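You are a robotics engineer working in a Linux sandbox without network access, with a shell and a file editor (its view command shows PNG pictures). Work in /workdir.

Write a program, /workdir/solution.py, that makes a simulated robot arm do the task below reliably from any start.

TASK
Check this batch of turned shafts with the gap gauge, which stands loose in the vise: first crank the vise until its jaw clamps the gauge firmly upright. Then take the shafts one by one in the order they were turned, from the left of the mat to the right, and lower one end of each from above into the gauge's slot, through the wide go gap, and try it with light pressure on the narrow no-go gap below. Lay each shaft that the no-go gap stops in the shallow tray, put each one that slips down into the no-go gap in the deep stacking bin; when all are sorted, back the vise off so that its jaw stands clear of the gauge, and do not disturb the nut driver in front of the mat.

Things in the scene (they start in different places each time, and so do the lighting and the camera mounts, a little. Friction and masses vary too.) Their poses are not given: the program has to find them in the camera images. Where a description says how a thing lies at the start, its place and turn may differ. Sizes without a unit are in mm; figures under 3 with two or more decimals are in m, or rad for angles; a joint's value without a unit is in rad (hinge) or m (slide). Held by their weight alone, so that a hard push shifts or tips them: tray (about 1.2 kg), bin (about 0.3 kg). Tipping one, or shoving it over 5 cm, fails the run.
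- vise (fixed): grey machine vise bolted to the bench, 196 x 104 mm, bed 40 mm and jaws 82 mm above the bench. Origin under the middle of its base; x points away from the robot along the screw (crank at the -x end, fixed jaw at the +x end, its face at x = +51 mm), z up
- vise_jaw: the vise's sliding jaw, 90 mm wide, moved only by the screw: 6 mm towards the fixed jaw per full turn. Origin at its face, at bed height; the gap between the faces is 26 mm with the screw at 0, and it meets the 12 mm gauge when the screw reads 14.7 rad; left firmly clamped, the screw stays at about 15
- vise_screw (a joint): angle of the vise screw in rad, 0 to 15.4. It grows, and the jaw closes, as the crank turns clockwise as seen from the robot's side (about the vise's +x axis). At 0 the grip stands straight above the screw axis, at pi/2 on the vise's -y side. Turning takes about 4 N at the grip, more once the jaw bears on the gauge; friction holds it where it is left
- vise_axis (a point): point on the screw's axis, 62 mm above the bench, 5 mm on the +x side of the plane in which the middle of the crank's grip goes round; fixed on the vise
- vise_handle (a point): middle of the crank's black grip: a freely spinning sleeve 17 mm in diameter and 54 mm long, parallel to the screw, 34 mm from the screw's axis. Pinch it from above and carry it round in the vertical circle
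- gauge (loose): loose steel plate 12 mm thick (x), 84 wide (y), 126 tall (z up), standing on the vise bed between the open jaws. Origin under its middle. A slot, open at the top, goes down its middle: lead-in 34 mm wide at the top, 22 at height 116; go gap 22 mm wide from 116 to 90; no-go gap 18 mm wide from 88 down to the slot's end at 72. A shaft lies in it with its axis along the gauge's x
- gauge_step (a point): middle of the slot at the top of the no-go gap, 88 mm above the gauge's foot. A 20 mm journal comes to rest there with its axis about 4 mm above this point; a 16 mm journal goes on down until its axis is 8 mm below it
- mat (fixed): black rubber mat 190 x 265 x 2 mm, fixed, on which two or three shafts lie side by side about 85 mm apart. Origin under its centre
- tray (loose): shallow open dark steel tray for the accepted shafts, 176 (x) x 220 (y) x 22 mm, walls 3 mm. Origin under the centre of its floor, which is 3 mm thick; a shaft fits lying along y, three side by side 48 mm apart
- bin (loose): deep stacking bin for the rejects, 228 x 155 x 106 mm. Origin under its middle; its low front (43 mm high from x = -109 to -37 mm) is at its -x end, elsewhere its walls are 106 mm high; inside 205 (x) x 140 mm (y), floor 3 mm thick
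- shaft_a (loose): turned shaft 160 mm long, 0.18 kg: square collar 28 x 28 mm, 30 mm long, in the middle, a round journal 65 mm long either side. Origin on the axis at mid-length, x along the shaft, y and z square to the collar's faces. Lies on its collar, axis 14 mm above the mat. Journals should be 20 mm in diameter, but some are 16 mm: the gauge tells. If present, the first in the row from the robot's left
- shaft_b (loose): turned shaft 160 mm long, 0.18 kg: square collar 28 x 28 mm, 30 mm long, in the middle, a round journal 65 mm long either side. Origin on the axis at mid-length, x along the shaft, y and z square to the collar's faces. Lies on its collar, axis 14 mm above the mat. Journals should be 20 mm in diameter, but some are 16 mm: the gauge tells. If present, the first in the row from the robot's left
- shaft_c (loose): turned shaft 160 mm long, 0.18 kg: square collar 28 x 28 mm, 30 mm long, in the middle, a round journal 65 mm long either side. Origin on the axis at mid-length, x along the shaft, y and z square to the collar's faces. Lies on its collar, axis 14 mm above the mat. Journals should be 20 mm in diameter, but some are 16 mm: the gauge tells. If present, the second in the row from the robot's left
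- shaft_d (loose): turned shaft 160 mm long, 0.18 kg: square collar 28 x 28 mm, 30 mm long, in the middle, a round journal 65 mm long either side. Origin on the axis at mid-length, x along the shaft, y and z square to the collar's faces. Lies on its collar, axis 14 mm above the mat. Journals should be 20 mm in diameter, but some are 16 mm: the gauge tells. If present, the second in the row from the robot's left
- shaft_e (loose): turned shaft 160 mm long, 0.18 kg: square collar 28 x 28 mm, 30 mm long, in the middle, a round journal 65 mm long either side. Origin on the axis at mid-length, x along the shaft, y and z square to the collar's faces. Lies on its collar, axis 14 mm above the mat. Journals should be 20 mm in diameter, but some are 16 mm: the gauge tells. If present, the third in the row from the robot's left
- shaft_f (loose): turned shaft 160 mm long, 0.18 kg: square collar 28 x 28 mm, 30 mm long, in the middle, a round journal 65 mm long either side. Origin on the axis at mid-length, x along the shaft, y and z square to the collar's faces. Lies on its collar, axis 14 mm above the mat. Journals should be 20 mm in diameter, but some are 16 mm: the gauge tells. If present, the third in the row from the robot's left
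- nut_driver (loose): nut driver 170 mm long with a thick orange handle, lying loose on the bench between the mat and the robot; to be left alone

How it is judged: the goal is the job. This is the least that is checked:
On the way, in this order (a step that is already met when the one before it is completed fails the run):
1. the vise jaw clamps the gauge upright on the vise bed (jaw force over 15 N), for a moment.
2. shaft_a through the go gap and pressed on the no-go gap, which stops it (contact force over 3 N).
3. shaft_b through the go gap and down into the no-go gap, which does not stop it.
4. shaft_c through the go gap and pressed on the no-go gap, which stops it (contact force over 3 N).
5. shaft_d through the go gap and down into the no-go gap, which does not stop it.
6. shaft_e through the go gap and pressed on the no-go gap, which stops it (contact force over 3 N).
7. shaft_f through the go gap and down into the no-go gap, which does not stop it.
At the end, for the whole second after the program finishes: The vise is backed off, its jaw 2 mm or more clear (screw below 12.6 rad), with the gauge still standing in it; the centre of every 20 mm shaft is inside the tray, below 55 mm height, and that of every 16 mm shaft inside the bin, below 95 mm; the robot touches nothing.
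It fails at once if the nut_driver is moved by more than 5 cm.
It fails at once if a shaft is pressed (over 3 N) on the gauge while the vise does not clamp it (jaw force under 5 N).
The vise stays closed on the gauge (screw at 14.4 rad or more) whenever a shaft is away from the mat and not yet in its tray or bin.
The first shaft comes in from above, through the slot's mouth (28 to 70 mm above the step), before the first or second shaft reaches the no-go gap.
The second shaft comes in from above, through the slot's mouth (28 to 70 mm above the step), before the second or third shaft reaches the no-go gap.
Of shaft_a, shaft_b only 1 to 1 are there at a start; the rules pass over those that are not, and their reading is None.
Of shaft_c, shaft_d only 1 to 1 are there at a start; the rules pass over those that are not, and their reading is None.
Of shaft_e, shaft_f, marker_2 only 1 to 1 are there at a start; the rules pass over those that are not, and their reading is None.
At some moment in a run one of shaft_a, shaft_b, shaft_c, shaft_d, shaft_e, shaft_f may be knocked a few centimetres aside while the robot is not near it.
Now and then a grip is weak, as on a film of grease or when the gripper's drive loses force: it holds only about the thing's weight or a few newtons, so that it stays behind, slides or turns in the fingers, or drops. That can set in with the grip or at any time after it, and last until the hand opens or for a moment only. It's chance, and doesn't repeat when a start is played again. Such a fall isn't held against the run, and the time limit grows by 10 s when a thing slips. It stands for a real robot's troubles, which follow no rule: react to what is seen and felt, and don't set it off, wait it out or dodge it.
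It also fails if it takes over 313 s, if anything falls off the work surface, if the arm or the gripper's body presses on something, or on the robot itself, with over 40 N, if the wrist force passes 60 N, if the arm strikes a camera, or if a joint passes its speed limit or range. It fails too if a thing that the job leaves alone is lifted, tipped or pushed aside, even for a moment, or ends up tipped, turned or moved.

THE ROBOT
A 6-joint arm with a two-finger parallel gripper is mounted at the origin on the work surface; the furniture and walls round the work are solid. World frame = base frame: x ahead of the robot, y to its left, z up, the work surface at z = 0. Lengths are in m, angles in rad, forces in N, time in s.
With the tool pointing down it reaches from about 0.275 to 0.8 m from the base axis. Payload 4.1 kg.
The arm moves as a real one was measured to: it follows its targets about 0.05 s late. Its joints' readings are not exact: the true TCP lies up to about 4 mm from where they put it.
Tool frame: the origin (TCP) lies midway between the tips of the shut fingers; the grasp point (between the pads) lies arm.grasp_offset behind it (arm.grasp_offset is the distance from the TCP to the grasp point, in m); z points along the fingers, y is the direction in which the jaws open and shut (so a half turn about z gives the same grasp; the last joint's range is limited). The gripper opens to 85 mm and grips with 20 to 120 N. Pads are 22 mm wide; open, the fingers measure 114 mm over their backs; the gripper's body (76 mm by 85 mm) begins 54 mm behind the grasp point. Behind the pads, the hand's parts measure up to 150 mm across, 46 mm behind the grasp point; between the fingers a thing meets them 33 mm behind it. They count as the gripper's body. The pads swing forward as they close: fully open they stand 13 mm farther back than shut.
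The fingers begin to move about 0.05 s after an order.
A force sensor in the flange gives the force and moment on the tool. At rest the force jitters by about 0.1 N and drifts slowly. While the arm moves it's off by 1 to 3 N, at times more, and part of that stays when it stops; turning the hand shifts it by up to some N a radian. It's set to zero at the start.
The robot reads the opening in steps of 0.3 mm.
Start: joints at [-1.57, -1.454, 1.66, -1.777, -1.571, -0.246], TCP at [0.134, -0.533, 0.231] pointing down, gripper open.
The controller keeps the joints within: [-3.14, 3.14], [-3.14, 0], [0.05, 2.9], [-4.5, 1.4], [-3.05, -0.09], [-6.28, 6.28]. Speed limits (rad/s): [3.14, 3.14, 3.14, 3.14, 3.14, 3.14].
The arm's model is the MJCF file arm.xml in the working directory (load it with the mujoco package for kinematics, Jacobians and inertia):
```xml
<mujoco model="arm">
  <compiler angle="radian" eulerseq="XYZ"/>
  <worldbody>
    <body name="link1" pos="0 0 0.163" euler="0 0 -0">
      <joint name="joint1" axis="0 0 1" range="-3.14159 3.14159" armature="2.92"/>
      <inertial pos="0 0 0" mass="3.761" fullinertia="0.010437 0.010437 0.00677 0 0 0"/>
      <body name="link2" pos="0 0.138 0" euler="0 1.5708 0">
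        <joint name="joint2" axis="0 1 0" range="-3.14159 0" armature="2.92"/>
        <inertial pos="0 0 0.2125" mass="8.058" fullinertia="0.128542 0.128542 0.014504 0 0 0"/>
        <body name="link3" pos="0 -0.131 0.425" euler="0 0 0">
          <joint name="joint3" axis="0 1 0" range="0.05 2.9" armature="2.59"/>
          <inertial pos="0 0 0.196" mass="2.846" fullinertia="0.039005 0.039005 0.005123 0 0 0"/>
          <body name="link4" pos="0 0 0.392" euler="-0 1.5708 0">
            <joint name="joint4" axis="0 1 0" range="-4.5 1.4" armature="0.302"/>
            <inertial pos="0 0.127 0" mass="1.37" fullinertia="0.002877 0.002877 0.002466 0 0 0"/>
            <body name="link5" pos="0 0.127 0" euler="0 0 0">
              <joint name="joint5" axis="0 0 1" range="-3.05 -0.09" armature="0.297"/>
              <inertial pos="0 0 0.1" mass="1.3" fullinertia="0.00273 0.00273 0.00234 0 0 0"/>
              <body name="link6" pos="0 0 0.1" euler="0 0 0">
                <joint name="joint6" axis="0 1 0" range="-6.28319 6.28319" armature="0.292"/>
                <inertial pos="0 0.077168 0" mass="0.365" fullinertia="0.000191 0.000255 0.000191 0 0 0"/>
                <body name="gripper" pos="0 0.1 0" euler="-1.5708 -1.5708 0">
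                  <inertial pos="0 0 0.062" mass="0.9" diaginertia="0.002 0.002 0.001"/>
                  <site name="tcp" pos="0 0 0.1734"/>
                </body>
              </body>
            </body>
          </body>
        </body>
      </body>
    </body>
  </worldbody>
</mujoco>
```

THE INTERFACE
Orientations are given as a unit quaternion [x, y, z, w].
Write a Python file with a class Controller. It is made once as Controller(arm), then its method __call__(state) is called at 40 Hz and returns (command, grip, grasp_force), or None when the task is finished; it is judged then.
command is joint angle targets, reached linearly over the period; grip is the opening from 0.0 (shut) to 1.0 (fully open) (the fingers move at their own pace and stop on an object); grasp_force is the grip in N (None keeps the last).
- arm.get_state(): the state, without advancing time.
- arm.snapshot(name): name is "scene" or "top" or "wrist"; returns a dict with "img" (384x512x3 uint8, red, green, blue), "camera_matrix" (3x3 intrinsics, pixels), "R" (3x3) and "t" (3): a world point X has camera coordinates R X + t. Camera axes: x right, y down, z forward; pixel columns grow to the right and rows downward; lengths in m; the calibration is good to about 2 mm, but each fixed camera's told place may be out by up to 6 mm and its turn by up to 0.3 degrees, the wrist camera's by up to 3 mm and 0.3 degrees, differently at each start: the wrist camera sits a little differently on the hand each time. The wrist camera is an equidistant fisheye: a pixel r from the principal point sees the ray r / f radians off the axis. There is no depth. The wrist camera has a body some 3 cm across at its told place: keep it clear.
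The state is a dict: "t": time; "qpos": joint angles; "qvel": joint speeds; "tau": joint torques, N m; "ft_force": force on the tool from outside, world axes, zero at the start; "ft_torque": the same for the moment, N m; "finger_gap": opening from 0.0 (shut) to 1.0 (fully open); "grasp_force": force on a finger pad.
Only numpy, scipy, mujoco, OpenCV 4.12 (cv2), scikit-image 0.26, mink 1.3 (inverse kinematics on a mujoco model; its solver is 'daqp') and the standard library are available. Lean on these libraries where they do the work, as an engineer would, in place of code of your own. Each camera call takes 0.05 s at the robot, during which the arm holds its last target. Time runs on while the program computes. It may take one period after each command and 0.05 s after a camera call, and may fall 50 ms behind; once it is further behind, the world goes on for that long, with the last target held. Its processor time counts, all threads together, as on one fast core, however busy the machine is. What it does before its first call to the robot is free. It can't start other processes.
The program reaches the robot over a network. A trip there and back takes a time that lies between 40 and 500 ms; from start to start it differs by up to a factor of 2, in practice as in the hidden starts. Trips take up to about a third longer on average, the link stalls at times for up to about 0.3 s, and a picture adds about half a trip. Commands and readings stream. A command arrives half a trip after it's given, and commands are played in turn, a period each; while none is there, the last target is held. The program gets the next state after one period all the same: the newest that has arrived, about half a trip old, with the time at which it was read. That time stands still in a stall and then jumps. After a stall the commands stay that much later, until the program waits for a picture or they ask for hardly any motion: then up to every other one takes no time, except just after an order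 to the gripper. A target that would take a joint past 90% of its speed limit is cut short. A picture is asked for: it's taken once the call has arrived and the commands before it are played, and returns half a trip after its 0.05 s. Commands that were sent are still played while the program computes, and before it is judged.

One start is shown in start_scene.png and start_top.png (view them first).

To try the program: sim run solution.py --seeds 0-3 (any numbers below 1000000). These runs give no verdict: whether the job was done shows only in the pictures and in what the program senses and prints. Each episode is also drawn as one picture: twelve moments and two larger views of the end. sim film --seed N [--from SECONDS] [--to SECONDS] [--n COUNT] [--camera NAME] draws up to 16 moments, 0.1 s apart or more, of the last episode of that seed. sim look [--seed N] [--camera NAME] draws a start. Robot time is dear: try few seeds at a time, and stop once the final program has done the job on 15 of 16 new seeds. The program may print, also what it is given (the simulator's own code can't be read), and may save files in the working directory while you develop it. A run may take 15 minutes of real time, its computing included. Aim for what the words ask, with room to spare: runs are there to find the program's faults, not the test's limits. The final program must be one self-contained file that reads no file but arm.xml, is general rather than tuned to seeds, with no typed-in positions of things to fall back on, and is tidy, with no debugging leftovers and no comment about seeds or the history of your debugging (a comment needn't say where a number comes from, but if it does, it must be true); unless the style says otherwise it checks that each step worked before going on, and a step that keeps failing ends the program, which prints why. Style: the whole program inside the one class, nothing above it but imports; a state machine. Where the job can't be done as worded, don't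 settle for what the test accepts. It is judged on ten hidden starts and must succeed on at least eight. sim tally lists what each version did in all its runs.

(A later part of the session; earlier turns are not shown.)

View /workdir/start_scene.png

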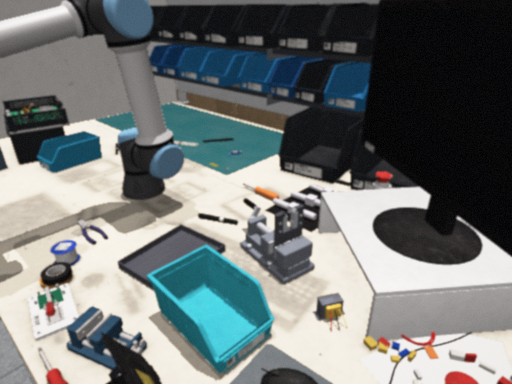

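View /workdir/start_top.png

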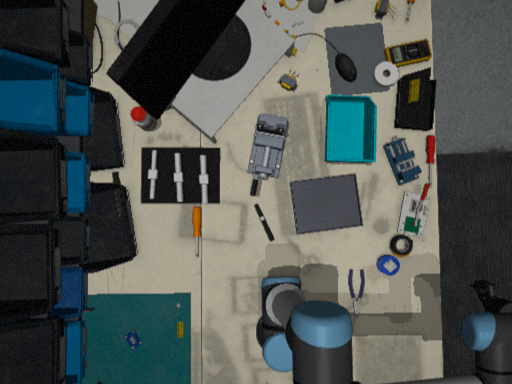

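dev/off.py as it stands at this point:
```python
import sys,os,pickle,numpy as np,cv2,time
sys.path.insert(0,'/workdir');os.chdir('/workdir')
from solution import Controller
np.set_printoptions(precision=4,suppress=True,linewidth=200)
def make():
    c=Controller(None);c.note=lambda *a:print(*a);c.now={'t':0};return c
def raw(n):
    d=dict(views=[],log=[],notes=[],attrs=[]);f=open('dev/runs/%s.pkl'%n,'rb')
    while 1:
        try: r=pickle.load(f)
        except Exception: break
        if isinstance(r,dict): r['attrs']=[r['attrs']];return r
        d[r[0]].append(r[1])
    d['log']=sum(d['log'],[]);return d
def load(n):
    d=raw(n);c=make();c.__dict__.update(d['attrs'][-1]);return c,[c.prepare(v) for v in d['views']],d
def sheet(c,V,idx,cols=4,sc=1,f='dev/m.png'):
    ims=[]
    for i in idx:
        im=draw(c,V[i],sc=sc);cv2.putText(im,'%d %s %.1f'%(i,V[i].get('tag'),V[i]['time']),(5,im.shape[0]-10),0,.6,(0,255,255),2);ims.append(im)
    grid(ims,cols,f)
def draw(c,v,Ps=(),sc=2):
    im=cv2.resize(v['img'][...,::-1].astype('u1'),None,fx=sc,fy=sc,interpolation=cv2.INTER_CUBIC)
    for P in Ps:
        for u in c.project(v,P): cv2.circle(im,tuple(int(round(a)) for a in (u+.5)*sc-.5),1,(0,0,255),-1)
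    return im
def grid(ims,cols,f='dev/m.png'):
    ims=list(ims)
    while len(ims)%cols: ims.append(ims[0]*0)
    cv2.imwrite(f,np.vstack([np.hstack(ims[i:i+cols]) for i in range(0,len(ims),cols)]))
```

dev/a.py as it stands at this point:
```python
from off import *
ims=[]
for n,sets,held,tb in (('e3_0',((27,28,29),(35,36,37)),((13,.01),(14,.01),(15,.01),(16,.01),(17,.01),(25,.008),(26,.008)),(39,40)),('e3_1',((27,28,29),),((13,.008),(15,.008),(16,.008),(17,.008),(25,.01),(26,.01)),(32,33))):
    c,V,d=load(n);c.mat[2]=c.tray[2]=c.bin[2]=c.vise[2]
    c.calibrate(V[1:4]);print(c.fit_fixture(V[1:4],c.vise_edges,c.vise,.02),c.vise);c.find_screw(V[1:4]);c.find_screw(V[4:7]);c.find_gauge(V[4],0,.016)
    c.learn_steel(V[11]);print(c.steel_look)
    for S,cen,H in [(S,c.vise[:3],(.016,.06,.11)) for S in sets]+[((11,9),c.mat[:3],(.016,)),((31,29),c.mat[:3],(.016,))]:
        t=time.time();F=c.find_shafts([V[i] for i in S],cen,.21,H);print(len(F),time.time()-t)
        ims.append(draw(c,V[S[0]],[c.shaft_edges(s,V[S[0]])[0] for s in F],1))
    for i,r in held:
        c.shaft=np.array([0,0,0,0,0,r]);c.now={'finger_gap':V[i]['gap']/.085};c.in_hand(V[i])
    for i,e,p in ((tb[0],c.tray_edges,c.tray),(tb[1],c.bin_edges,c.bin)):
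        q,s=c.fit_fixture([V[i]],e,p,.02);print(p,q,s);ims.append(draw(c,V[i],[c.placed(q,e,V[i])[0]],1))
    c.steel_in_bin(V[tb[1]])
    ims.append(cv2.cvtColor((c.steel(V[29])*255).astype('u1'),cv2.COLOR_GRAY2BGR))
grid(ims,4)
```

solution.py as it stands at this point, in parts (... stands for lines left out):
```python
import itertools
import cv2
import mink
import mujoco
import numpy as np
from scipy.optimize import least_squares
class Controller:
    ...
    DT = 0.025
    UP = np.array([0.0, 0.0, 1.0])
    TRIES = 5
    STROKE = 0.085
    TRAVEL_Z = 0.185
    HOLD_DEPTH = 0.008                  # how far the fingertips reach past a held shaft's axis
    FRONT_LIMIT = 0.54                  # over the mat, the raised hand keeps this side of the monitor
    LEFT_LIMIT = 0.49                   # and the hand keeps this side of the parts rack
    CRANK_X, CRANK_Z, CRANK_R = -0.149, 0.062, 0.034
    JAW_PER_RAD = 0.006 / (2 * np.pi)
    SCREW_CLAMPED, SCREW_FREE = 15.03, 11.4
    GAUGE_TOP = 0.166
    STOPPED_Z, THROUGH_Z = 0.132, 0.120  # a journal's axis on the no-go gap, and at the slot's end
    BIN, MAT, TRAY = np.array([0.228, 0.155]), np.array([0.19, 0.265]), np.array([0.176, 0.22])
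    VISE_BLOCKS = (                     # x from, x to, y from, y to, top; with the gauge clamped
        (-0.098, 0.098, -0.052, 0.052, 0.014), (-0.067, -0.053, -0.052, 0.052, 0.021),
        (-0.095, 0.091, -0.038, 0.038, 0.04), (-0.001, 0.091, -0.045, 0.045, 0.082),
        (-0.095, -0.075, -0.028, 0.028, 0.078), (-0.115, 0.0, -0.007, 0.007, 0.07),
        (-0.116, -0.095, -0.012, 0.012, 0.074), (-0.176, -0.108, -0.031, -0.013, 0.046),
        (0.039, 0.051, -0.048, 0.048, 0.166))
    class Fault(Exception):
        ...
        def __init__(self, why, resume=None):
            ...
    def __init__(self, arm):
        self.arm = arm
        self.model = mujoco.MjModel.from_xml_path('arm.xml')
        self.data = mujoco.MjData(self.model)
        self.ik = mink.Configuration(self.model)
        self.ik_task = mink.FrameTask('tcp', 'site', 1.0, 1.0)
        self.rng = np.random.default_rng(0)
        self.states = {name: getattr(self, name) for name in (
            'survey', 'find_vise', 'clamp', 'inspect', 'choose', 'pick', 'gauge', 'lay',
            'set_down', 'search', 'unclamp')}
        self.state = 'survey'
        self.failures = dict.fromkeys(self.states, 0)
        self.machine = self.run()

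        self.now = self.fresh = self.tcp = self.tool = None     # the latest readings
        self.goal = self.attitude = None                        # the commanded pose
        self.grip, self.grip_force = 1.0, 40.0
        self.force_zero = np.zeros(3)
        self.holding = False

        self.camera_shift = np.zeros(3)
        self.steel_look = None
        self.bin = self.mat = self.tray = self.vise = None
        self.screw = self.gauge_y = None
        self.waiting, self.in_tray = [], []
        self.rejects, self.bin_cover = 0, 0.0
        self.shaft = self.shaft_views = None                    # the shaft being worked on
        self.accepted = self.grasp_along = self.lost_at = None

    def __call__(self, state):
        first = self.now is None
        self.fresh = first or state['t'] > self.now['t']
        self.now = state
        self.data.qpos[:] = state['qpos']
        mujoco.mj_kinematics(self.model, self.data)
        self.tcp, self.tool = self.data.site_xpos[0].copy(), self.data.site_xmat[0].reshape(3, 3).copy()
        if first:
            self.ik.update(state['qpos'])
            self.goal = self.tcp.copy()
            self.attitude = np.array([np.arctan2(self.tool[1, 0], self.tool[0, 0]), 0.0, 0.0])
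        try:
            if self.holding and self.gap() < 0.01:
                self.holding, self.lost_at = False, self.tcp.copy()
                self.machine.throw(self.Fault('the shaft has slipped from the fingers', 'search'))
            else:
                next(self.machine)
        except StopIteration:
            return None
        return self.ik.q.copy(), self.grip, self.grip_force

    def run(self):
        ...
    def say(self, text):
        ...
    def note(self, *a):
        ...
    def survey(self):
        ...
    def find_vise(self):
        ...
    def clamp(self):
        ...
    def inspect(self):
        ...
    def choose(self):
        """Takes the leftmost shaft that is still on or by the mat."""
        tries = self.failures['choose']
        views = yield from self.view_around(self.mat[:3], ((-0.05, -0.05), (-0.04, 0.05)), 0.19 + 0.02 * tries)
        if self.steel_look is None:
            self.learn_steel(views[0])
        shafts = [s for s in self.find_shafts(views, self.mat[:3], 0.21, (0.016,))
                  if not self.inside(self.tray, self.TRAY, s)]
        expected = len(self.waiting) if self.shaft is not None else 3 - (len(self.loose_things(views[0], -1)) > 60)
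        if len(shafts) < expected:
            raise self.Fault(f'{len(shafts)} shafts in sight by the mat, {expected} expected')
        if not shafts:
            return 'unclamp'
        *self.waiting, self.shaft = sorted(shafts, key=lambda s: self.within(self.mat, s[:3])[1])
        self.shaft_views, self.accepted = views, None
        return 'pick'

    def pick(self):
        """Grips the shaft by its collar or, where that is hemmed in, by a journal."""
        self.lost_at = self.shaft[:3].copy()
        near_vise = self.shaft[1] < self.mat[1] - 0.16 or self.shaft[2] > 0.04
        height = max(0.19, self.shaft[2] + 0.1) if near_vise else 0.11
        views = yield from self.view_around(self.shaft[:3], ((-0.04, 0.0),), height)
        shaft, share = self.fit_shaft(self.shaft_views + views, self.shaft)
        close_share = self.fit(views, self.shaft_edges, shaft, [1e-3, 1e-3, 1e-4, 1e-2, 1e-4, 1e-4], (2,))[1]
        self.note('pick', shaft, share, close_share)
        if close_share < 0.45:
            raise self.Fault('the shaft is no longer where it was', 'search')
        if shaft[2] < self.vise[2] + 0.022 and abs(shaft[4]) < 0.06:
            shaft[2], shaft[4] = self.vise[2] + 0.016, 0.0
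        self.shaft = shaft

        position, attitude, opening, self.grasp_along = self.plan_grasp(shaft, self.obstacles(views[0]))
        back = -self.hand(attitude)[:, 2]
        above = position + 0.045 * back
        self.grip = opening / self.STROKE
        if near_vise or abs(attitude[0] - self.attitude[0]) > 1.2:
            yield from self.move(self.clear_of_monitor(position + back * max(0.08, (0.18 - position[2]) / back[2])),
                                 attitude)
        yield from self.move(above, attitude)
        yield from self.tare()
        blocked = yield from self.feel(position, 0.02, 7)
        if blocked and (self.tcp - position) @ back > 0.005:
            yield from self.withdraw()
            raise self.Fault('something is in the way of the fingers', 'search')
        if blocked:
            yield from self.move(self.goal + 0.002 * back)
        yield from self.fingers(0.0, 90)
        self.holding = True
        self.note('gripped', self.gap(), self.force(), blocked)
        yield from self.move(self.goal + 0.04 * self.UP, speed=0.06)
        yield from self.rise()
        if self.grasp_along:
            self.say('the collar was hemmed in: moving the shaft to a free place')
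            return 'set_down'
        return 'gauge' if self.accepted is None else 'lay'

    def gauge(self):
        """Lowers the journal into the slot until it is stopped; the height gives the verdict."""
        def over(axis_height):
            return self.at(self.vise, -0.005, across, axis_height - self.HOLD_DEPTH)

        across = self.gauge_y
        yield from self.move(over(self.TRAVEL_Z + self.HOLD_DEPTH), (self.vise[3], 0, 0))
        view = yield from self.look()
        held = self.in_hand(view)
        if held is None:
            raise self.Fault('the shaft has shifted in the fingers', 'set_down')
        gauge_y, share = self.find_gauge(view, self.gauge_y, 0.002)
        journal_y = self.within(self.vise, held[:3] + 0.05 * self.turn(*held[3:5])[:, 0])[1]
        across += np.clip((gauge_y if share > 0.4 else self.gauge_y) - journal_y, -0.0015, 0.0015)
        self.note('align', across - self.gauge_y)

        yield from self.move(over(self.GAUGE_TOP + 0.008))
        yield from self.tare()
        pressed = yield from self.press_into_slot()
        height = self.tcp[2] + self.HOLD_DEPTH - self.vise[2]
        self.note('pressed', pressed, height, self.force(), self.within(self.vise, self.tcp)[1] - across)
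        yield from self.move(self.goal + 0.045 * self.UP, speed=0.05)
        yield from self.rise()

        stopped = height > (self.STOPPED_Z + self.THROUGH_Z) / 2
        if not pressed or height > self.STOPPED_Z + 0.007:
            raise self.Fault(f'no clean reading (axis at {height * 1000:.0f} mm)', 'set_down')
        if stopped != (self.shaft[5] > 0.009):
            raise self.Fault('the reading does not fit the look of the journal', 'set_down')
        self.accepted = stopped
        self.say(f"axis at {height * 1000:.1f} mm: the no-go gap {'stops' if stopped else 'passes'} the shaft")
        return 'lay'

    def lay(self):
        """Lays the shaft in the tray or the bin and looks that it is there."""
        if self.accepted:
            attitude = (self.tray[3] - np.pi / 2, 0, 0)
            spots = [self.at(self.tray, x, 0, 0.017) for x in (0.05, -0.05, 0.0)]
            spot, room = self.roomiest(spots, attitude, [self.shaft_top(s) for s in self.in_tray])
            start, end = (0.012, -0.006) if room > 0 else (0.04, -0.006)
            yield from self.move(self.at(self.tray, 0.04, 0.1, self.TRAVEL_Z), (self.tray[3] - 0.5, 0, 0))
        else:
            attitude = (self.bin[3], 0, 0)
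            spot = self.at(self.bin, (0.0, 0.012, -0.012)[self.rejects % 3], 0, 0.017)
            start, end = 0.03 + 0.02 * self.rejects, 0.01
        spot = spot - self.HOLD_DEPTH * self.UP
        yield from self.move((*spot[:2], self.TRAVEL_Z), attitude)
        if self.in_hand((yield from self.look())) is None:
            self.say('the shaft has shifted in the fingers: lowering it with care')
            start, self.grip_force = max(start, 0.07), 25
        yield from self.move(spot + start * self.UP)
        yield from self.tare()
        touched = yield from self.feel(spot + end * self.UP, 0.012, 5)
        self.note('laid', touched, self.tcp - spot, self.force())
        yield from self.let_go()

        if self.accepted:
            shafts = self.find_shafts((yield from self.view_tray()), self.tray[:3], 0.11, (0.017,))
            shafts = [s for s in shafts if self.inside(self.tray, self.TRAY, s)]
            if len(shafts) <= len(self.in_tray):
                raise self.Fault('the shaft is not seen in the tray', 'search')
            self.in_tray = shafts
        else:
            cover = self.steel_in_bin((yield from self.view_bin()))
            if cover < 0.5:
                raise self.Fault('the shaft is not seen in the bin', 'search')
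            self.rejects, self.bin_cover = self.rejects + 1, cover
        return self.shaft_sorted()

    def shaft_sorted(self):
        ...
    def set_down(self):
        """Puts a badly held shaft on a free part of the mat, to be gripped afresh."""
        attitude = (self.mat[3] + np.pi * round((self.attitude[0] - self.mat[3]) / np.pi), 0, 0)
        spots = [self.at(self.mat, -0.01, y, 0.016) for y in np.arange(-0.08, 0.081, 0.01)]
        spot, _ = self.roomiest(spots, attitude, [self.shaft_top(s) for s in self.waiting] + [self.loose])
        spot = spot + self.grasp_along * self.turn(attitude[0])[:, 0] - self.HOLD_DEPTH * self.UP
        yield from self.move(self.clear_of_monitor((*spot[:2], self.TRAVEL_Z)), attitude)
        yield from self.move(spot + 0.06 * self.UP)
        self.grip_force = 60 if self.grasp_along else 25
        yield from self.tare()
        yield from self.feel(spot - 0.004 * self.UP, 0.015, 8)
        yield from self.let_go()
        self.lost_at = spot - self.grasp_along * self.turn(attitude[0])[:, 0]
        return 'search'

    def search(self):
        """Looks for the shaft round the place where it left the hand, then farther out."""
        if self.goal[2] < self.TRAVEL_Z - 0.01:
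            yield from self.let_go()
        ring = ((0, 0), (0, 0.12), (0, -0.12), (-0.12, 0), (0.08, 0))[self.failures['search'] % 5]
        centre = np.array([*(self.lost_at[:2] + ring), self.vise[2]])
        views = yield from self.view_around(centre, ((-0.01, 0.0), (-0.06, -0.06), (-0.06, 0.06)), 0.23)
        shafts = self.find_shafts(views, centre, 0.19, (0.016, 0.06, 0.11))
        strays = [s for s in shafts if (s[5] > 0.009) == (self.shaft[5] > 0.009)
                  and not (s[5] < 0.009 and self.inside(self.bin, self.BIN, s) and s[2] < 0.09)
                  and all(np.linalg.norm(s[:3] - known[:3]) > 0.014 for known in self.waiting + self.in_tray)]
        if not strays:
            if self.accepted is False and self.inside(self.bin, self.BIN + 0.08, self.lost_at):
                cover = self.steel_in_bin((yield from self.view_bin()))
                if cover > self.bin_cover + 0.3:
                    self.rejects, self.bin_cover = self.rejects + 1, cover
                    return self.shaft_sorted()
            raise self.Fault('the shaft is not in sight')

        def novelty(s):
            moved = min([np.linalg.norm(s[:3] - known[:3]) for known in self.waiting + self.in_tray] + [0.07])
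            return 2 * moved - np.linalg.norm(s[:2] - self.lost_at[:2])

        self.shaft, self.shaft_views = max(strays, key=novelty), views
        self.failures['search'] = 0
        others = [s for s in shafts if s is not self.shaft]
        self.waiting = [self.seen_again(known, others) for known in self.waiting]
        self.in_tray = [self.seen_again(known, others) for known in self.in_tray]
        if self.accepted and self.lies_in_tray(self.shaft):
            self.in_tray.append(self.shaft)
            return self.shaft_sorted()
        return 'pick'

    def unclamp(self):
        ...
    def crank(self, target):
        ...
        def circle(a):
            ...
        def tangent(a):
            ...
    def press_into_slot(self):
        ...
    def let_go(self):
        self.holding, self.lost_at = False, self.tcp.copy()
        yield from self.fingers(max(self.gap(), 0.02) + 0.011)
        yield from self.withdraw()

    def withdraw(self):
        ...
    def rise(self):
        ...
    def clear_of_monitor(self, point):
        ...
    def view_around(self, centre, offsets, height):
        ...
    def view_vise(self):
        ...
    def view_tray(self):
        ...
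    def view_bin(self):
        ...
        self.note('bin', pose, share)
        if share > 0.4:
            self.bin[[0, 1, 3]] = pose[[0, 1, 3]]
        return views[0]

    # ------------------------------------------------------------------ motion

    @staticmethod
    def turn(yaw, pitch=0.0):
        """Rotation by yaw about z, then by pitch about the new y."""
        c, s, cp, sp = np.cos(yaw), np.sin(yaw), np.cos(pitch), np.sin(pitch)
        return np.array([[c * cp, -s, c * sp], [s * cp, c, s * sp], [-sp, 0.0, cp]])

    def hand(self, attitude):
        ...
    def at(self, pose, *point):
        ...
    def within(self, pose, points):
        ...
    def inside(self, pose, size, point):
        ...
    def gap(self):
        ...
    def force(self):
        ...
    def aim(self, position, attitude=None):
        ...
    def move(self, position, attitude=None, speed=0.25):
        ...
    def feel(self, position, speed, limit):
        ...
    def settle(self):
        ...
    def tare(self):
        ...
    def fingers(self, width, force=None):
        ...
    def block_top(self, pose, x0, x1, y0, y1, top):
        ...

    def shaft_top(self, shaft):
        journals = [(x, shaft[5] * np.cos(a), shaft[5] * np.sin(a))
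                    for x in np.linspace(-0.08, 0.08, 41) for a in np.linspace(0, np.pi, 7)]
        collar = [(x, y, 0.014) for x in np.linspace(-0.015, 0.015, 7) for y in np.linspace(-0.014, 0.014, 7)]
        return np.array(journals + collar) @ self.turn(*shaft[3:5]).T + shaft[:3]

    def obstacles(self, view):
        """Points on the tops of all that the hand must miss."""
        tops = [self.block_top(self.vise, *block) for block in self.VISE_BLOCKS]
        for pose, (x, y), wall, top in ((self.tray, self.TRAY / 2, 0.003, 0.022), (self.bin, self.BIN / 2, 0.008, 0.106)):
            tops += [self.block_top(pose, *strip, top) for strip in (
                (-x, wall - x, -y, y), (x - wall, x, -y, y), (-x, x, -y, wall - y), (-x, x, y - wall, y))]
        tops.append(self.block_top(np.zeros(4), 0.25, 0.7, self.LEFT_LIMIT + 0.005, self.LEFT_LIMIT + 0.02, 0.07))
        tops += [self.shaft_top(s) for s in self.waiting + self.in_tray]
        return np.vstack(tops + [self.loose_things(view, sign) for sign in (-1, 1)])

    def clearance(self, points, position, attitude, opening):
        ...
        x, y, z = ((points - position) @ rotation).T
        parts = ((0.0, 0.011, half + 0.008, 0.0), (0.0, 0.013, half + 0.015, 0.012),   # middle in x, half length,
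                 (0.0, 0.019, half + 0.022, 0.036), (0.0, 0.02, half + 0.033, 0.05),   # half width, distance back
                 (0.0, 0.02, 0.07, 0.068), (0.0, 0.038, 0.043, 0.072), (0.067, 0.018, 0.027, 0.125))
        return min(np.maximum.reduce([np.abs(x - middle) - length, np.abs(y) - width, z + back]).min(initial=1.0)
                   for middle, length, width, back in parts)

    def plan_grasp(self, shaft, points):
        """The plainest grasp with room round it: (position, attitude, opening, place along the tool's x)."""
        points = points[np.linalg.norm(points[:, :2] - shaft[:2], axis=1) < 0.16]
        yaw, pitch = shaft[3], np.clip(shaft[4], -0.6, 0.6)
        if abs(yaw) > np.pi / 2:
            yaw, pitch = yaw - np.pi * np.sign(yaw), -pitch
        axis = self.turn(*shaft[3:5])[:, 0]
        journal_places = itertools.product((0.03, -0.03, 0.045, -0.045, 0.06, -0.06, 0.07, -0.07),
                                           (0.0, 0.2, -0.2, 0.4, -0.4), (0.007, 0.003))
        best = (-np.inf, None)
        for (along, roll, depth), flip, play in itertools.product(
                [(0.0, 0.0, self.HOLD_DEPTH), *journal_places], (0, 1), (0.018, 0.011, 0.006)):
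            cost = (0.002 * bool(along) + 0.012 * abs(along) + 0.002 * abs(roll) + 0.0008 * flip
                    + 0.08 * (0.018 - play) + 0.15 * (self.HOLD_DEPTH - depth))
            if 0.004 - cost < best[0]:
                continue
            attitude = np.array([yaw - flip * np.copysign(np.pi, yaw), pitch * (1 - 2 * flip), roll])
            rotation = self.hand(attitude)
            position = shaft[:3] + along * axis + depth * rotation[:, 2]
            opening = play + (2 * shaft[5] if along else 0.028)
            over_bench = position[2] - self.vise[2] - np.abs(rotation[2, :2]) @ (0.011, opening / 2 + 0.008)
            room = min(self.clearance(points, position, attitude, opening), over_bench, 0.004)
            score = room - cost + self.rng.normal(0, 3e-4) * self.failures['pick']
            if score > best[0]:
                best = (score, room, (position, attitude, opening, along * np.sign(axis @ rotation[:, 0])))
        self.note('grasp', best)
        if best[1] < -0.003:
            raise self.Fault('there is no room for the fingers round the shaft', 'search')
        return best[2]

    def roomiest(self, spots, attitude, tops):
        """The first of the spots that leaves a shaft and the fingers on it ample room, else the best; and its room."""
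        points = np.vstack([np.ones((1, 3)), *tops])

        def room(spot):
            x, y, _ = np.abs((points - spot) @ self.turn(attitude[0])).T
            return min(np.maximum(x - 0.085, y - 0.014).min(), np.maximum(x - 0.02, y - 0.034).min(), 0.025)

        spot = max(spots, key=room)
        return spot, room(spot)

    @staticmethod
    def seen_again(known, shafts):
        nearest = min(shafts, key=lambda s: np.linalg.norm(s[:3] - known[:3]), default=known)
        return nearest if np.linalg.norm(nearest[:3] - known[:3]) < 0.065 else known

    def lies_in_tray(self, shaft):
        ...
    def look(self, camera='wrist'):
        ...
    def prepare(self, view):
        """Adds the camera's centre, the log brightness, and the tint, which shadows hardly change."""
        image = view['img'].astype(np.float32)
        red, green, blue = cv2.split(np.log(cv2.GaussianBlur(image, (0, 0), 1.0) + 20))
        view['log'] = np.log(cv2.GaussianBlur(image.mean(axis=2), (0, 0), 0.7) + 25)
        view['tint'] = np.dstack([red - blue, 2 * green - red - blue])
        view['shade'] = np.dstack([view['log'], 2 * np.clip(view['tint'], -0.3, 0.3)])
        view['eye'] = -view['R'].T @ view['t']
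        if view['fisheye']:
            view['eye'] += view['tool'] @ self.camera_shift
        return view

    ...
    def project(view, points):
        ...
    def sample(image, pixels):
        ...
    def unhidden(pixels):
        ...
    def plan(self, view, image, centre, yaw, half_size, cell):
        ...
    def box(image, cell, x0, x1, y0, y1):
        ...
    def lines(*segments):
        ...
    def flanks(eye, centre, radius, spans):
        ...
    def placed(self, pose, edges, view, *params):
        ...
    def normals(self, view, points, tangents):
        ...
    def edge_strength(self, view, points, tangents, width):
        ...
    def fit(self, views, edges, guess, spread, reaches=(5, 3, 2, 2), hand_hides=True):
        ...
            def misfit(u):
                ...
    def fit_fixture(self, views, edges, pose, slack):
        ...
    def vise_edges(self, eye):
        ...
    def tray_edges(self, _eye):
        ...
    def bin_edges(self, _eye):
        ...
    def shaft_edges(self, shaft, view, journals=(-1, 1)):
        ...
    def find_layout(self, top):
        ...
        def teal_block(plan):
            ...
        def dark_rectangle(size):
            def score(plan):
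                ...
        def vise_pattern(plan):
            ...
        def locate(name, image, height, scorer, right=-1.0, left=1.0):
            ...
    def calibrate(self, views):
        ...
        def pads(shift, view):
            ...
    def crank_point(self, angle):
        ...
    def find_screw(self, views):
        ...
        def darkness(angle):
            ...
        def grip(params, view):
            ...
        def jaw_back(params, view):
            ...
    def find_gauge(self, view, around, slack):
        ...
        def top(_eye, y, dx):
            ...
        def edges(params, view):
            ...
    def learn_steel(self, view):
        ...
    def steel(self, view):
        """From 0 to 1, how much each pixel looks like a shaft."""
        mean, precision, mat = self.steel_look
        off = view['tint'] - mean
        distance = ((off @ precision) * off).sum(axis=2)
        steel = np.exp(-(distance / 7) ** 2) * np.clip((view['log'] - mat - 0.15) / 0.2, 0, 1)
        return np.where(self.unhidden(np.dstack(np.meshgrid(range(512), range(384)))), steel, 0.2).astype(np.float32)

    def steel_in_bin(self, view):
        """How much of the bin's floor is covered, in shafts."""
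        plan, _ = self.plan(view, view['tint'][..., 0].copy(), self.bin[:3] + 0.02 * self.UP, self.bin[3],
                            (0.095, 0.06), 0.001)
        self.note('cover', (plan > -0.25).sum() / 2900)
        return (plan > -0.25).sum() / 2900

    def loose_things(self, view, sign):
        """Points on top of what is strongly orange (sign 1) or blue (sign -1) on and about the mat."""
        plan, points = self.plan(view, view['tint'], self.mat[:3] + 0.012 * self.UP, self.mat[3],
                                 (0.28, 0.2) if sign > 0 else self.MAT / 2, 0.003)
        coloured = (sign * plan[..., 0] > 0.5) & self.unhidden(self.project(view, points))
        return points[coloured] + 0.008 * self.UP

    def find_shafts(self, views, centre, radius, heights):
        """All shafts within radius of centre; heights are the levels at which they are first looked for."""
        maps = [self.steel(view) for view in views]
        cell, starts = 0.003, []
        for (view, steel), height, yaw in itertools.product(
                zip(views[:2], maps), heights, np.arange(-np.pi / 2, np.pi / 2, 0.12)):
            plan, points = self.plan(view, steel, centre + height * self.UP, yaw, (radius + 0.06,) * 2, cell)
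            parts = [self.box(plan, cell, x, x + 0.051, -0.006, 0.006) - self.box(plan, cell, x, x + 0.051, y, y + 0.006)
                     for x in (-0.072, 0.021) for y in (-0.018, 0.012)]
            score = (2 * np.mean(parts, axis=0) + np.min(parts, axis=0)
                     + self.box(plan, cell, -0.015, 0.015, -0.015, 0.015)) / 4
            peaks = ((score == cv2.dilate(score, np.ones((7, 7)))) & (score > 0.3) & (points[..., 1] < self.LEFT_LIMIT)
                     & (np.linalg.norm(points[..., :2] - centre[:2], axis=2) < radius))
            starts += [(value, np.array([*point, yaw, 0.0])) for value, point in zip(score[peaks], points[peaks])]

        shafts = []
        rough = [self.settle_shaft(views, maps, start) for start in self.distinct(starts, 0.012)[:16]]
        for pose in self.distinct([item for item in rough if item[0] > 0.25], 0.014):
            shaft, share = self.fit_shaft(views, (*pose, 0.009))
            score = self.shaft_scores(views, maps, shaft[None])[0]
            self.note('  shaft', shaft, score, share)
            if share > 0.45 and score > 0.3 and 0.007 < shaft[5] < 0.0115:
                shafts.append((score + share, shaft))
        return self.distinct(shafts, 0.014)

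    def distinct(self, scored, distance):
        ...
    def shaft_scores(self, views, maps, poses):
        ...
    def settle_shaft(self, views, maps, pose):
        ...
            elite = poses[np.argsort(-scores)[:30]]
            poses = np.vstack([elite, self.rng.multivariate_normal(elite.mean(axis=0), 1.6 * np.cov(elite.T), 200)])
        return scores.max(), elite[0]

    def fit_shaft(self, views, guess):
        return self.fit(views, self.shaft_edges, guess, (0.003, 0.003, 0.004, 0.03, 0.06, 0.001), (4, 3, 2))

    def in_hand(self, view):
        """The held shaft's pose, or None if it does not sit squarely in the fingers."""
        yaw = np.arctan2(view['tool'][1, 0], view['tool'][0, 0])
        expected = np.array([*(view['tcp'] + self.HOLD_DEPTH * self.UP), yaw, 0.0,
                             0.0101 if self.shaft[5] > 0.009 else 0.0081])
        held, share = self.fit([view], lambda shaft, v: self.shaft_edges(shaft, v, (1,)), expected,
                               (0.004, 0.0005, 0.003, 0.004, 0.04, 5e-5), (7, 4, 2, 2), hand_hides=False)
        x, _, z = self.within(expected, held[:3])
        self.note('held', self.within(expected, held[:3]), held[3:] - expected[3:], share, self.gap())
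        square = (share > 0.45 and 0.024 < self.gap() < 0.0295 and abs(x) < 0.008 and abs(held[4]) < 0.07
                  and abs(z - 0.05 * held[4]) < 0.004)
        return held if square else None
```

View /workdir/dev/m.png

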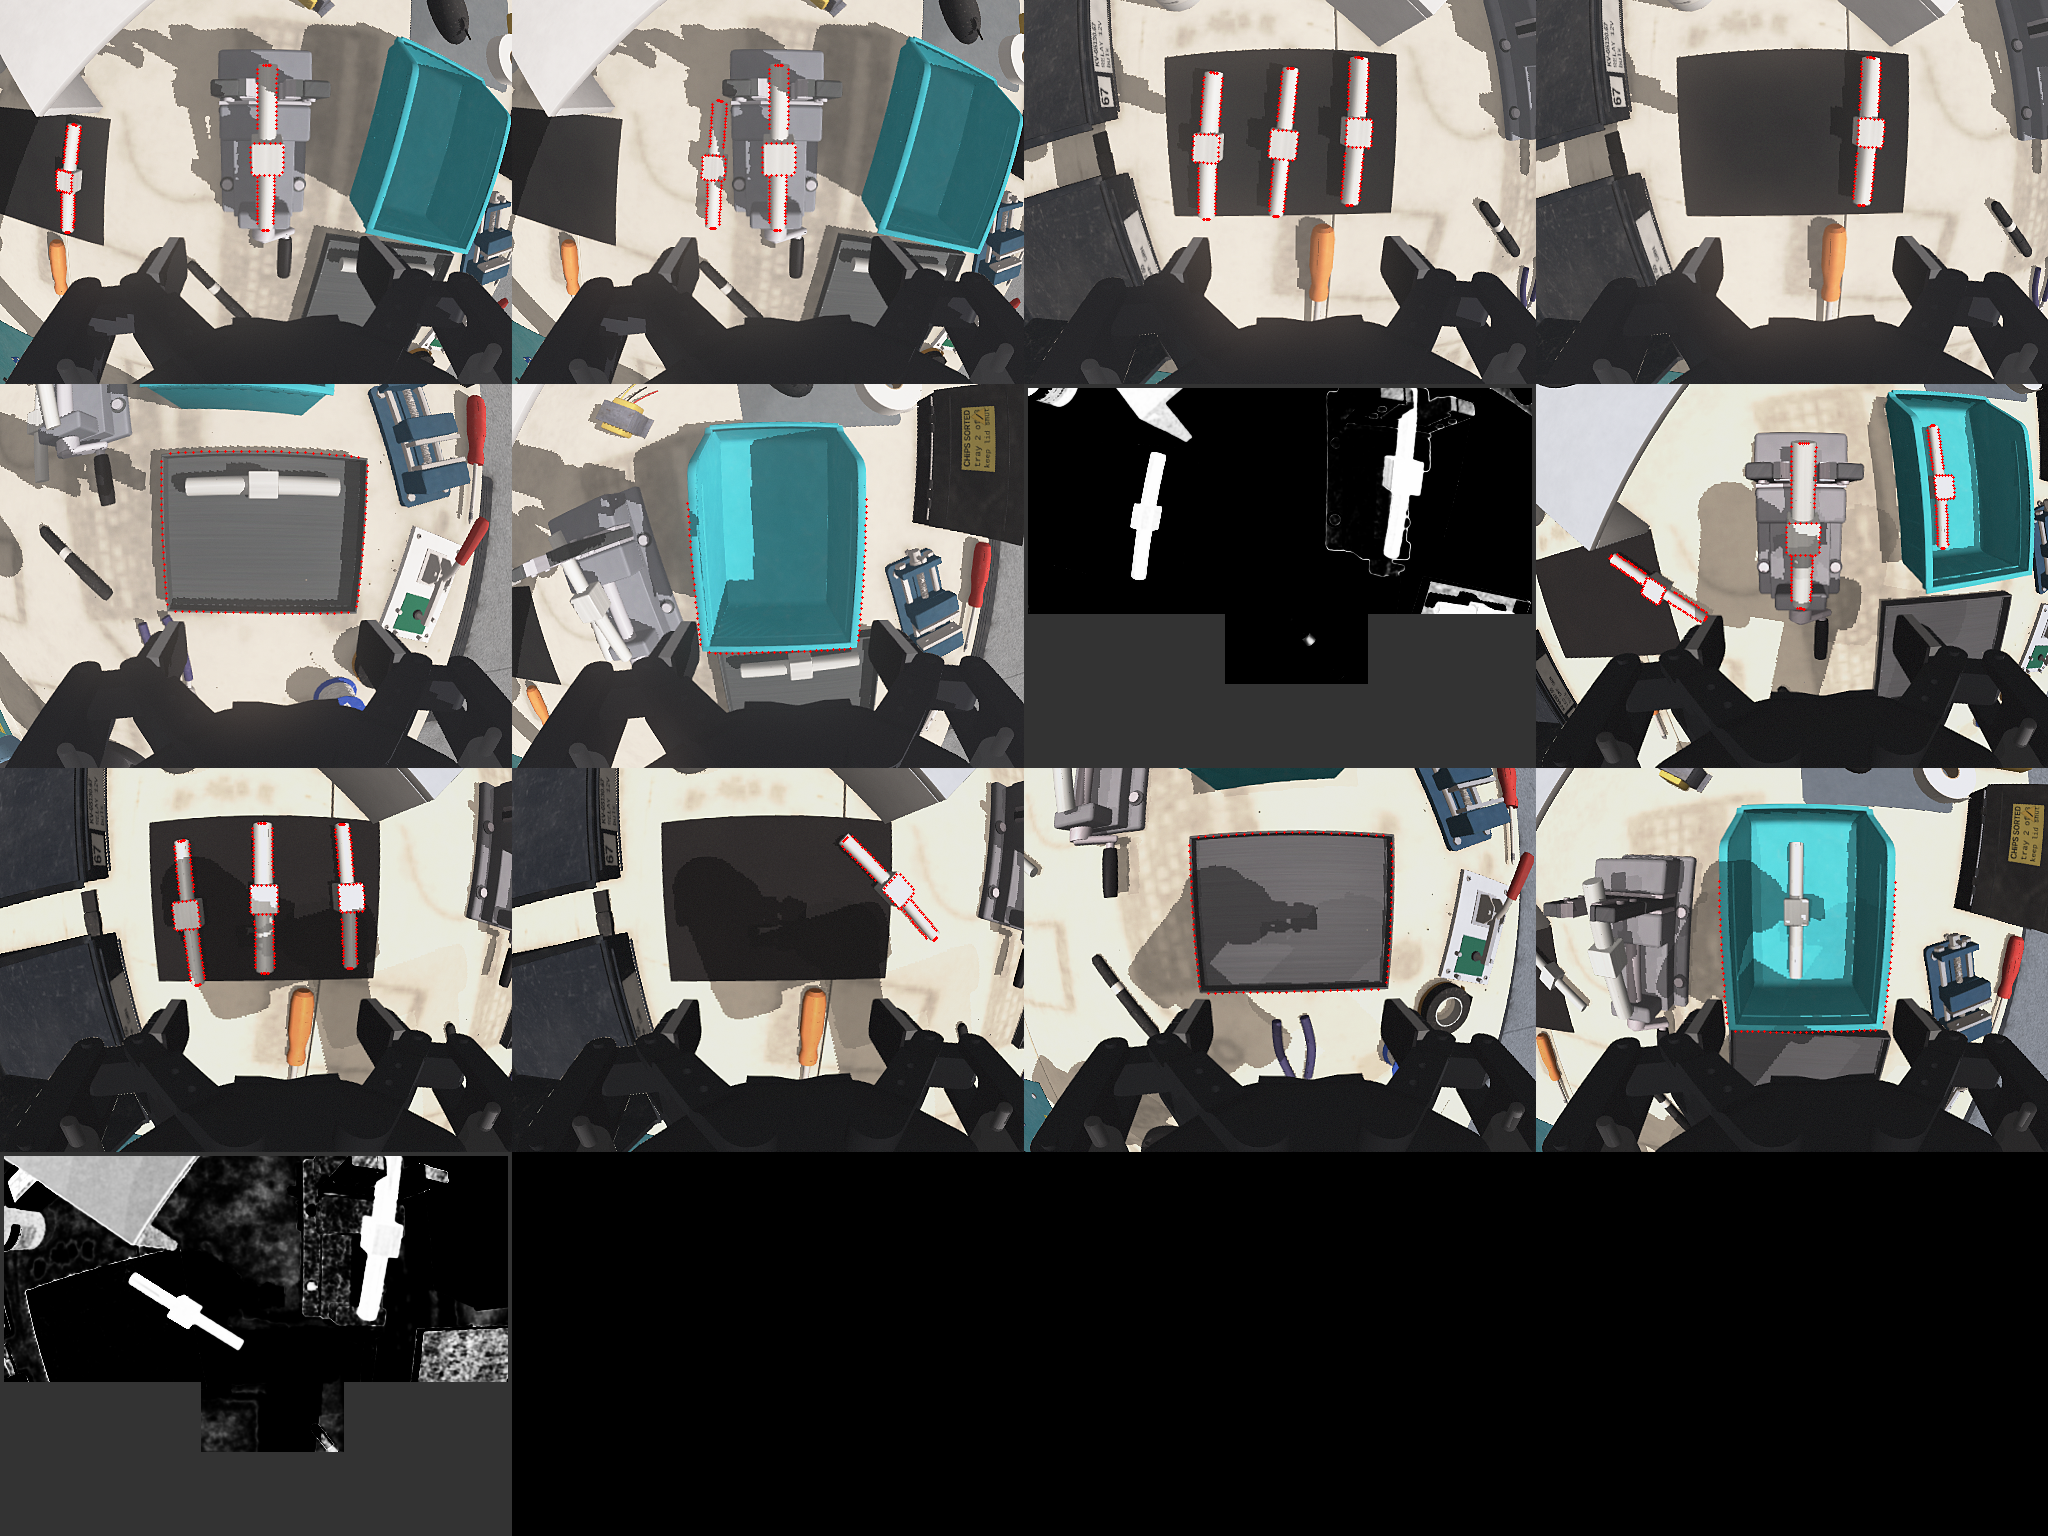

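```bash
cd /workdir; cat > dev/ed.py <<'E'
s=open('solution.py').read()
def rep(a,b,n=1):
    global s
    assert s.count(a)>=1,a
    assert n==0 or s.count(a)==n,(a,s.count(a))
    s=s.replace(a,b)
def between(a,b,new):
    global s
    i=s.index(a);j=s.index(b,i);s=s[:i]+new+s[j:]
def save(): open('solution.py','w').write(s)
E
cat > dev/x.py <<'E'
from ed import *
rep("""        self.waiting, self.in_tray = [], []
""","""        self.waiting, self.in_tray, self.loose = [], [], np.empty((0, 3))
""")
rep("self.accepted = self.grasp_along = self.lost_at = None","self.accepted = self.doubted = self.grasp_along = self.lost_at = None")
rep("""        expected = len(self.waiting) if self.shaft is not None else 3 - (len(self.loose_things(views[0], -1)) > 60)
""","""        marker, nut_driver = self.find_loose(views[0])
        self.loose = np.vstack([marker, nut_driver])
        expected = len(self.waiting) if self.shaft is not None else 3 - (len(marker) > 60)
""")
rep("self.shaft_views, self.accepted = views, None","self.shaft_views, self.accepted, self.doubted = views, None, None")
rep("""        self.shaft = shaft

""","""        if not self.inside(self.mat, self.MAT - 0.04, shaft):
            shaft[5] = self.shaft[5]
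        self.shaft = shaft

""")
rep("self.plan_grasp(shaft, self.obstacles(views[0]))","self.plan_grasp(shaft)")
between("        def over(axis_height)","        yield from self.tare()","""        def over(height):
            return self.at(self.vise, -0.005, self.gauge_y, height)

        yield from self.move(over(self.TRAVEL_Z), (self.vise[3], 0, 0))
        view = yield from self.look()
        if not self.held_squarely(view):
            raise self.Fault('the shaft has shifted in the fingers', 'set_down')
        gauge_y, share = self.find_gauge(view, self.gauge_y, 0.0012)
        if share > 0.5:
            self.gauge_y = gauge_y

        yield from self.move(over(self.GAUGE_TOP))
""")
rep("- across)\n","- self.gauge_y)\n")
rep("""(self.shaft[5] > 0.009):
            raise self.Fault('the reading does not fit the look of the journal', 'set_down')
""","""(self.shaft[5] > 0.009) and stopped != self.doubted:
            self.doubted = stopped
            raise self.Fault('the reading does not fit the look of the journal: trying it again', 'set_down')
""")
between("            attitude = (self.tray[3] - np.pi / 2","            yield from self.move(self.at(self.tray, 0.04","""            places = [(self.at(self.tray, x, y, 0.017), (self.tray[3] - np.pi / 2, 0, roll))
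                      for roll in (0.0, 0.15, 0.3) for x, y in ((-0.048, 0.015), (0.0, -0.015), (0.048, 0.015))]
            (spot, attitude), room = self.roomiest(places, 0.003)
            start, end = 0.012 if room > -0.002 else 0.04, -0.006
""")
rep("""        spot = spot - self.HOLD_DEPTH * self.UP
        yield from self.move((*spot[:2], self.TRAVEL_Z), attitude)
        if self.in_hand((yield from self.look())) is None:""","""        spot = spot + self.HOLD_DEPTH * self.hand(attitude)[:, 2]
        yield from self.move((*spot[:2], self.TRAVEL_Z), (attitude[0], 0, 0))
        if not self.held_squarely((yield from self.look())):""")
rep("yield from self.move(spot + start * self.UP)","yield from self.move(spot + start * self.UP, attitude)")
rep("""self.tcp - spot, self.force())
""","""self.tcp - spot, self.force())
        self.lost_at = spot
""")
between("        spots = [self.at(self.mat","        spot = spot + self.grasp","""        places = [(self.at(self.mat, -0.01, y, 0.016), attitude) for y in np.arange(-0.09, 0.091, 0.01)]
        (self.lost_at, _), _ = self.roomiest(places, 0.018)
""")
rep("spot = spot + self.grasp_along","spot = self.lost_at + self.grasp_along")
rep("""        self.lost_at = spot - self.grasp_along * self.turn(attitude[0])[:, 0]
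""","")
rep("""        strays = [s for s in shafts if (s[5] > 0.009) == (self.shaft[5] > 0.009)
                  and not (s[5] < 0.009 and self.inside(self.bin, self.BIN, s) and s[2] < 0.09)
""","""        strays = [s for s in shafts
                  if not ((self.rejects or self.accepted is False) and self.inside(self.bin, self.BIN, s) and s[2] < 0.09)
""")
rep("""        self.shaft, self.shaft_views = max(strays, key=novelty), views
        self.failures['search'] = 0
        others = [s for s in shafts if s is not self.shaft]
""","""        stray = max(strays, key=novelty)
        self.shaft, self.shaft_views = np.append(stray[:5], self.shaft[5]), views
        self.failures['search'] = 0
        others = [s for s in shafts if s is not stray]
""")
rep("""        self.holding, self.lost_at = False, self.tcp.copy()
        yield from self.fingers(max(self.gap(), 0.02) + 0.011)""","""        self.holding = False
        yield from self.fingers(min(self.gap() + 0.011, self.STROKE))""")
rep("def obstacles(self, view):","def obstacles(self):")
rep("np.vstack(tops + [self.loose_things(view, sign) for sign in (-1, 1)])","np.vstack([*tops, self.loose])")
rep("def plan_grasp(self, shaft, points):","def plan_grasp(self, shaft):")
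rep("        points = points[np.linalg","        points = self.obstacles()\n        points = points[np.linalg")
between("    def roomiest","    @staticmethod",'''    def roomiest(self, places, ample):
        """The first (spot, attitude) with ample room for a shaft and the hand, else the best; and its room."""
        points = self.obstacles()

        def room(place):
            spot, attitude = place
            x, y, _ = np.abs((points - spot) @ self.turn(attitude[0])).T
            tcp = spot + self.HOLD_DEPTH * self.hand(attitude)[:, 2]
            return min(np.maximum(x - 0.08, y - 0.014).min(), self.clearance(points, tcp, attitude, 0.037), ample)

        place = max(places, key=room)
        self.note('room', place, room(place))
        return place, room(place)

''')
between("    def loose_things","    def find_shafts",'''    def find_loose(self, view):
        """Points on top of the blue marker, if it lies on the mat, and of the nut driver's orange handle."""
        plan, points = self.plan(view, view['tint'], self.mat[:3] + 0.012 * self.UP, self.mat[3], (0.28, 0.2), 0.003)
        seen = self.unhidden(self.project(view, points))
        on_mat = (np.abs(self.within(self.mat, points)[..., :2]) < self.MAT / 2 + 0.01).all(axis=2)
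        return (points[seen & on_mat & (plan[..., 0] < -0.5)] + 0.008 * self.UP,
                points[seen & (plan[..., 0] > 0.7)] + 0.018 * self.UP)

''')
rep("share > 0.45 and score > 0.3 and","share > 0.55 and score > 0.35 and")
between("    def in_hand","XXXX" if 0 else "        yaw = np.arctan2(view",'''    def held_squarely(self, view):
        """Whether the shaft still sits level in the fingers, as it was gripped."""
''')
rep("(0.004, 0.0005, 0.003, 0.004, 0.04, 5e-5)","(0.004, 0.0003, 0.003, 0.004, 0.04, 1e-5)")
between("        square = (share","        return held if","""        return (share > 0.45 and 0.024 < self.gap() < 0.0295 and abs(x) < 0.008 and abs(held[4]) < 0.1
                and abs(z - 0.05 * held[4]) < 0.006)
""")
rep("        return held if square else None\n","")
rep("""        view['eye'] = -view""","""        if self.steel_look is not None:
            view['shade'] = np.dstack([view['shade'], 0.3 * self.steel(view)])
        view['eye'] = -view""")
rep("""        steel = np.exp(-(distance / 7) ** 2) * np.clip((view['log'] - mat - 0.15) / 0.2, 0, 1)
        return np.where(self.unhidden(np.dstack(np.meshgrid(range(512), range(384)))), steel, 0.2).astype(np.float32)
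""","""        return (np.exp(-(distance / 7) ** 2) * np.clip((view['log'] - mat - 0.15) / 0.2, 0, 1)).astype(np.float32)
""")
rep("""        maps = [self.steel(view) for view in views]
""","""        unhidden = self.unhidden(np.dstack(np.meshgrid(range(512), range(384))))
        maps = [np.where(unhidden, self.steel(view), np.float32(0.2)) for view in views]
""")
save()
E
python dev/x.py; sed -i 's/c.in_hand/c.held_squarely/; s/print(c.steel_look)/[c.prepare(v) for v in V];c.note=lambda *a:print(*a) if a[0]!="  shaft" or a[3]>.5 else 0/' dev/a.py; python dev/a.py | grep -E 'shaft|held'
python - <<'E'
import sys;sys.path.insert(0,'dev')
from off import *
c=make();print(c.hand((-np.pi/2,0,.3))[:,2])
E
```

```text
  shaft [ 0.6246 -0.0262  0.1103  0.2133 -0.2492  0.0081] 0.8729204 0.8327137546468402
  shaft [ 0.5255  0.2359  0.0159 -0.0234  0.0161  0.0101] 0.9196832 0.9011406844106464
  shaft [0.5815 0.0417 0.0156 0.1152 0.005  0.0094] 0.8605317 0.8478260869565217
  shaft [ 0.6246 -0.0262  0.1104  0.211  -0.2486  0.0081] 0.8765886 0.8277153558052435
  shaft [ 0.5293  0.2357  0.0169 -0.0333 -0.0045  0.0101] 0.9715663 0.8641304347826086
  shaft [ 0.5154  0.3145  0.0161 -0.096  -0.0007  0.0083] 0.9715584 0.8641304347826086
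  shaft [ 0.512   0.3956  0.0157 -0.0885  0.0045  0.0101] 0.9694658 0.9184782608695652
  shaft [ 0.5293  0.2357  0.017  -0.0333 -0.0034  0.0101] 0.9708612 0.8913043478260869
  shaft [ 0.6726  0.3896  0.0555 -1.753  -0.497   0.01  ] 0.32317603 0.5212765957446809
held [ 0.      0.0002 -0.0001] [ 0.0014 -0.0157 -0.    ] 0.8103448275862069 0.02600263466042155
held [ 0.      0.     -0.0006] [ 0.0061 -0.0239  0.    ] 0.7758620689655172 0.025728922716627637
held [-0.0001  0.0002 -0.0006] [ 0.0095 -0.02   -0.    ] 0.8448275862068966 0.025728922716627637
held [-0.0001  0.     -0.0003] [ 0.0078 -0.0176 -0.    ] 0.8448275862068966 0.025728922716627637
held [-0.      0.0001 -0.0006] [ 0.0053 -0.0048 -0.    ] 0.7931034482758621 0.025728922716627637
held [-0.0001  0.0007 -0.0005] [ 0.     -0.0099 -0.    ] 0.7931034482758621 0.025728922716627637
held [-0.0002  0.0005 -0.0005] [-0.0018 -0.0099 -0.    ] 0.8103448275862069 0.025728922716627637
  shaft [ 0.5508  0.1931  0.0195  0.9085 -0.0161  0.0079] 0.93116593 0.8977272727272727
  shaft [ 0.618  -0.0062  0.1191 -0.0812 -0.3351  0.01  ] 0.80168563 0.8996138996138996
  shaft [ 0.6556 -0.1909  0.0229  0.0515 -0.0052  0.007 ] 0.57333815 0.75
  shaft [ 0.5402  0.2348  0.0184  0.154  -0.0058  0.0081] 0.96164864 0.9325842696629213
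  shaft [ 0.5309  0.3269  0.0174  0.0739 -0.0023  0.0103] 0.9073623 0.9186046511627907
  shaft [ 0.5112  0.4079  0.0162  0.1332 -0.0077  0.0081] 0.8559645 0.9197530864197531
  shaft [ 0.5536  0.1957  0.0207  0.915  -0.0042  0.0077] 0.96491724 0.8586956521739131
  shaft [0.7159 0.4151 0.0463 1.1637 0.4106 0.0105] 0.24849664 0.5176470588235295
held [-0.0003  0.0001 -0.0005] [-0.002  -0.0243 -0.    ] 0.896551724137931 0.025728922716627637
held [0.0012 0.001  0.0019] [-0.0073 -0.0553 -0.0003] 0.9137931034482759 0.025728922716627637
held [-0.0003  0.0001 -0.0003] [ 0.0017 -0.0263  0.    ] 0.8793103448275862 0.025728922716627637
held [-0.0006  0.     -0.0008] [-0.0015 -0.0126 -0.    ] 0.6551724137931034 0.025728922716627637
held [0.0012 0.0011 0.0002] [-0.0043 -0.0567 -0.    ] 0.8103448275862069 0.025728922716627637
held [-0.0007  0.0001 -0.0027] [-0.0002 -0.0261 -0.    ] 0.8275862068965517 0.025728922716627637
[ 0.2955  0.     -0.9553]
```

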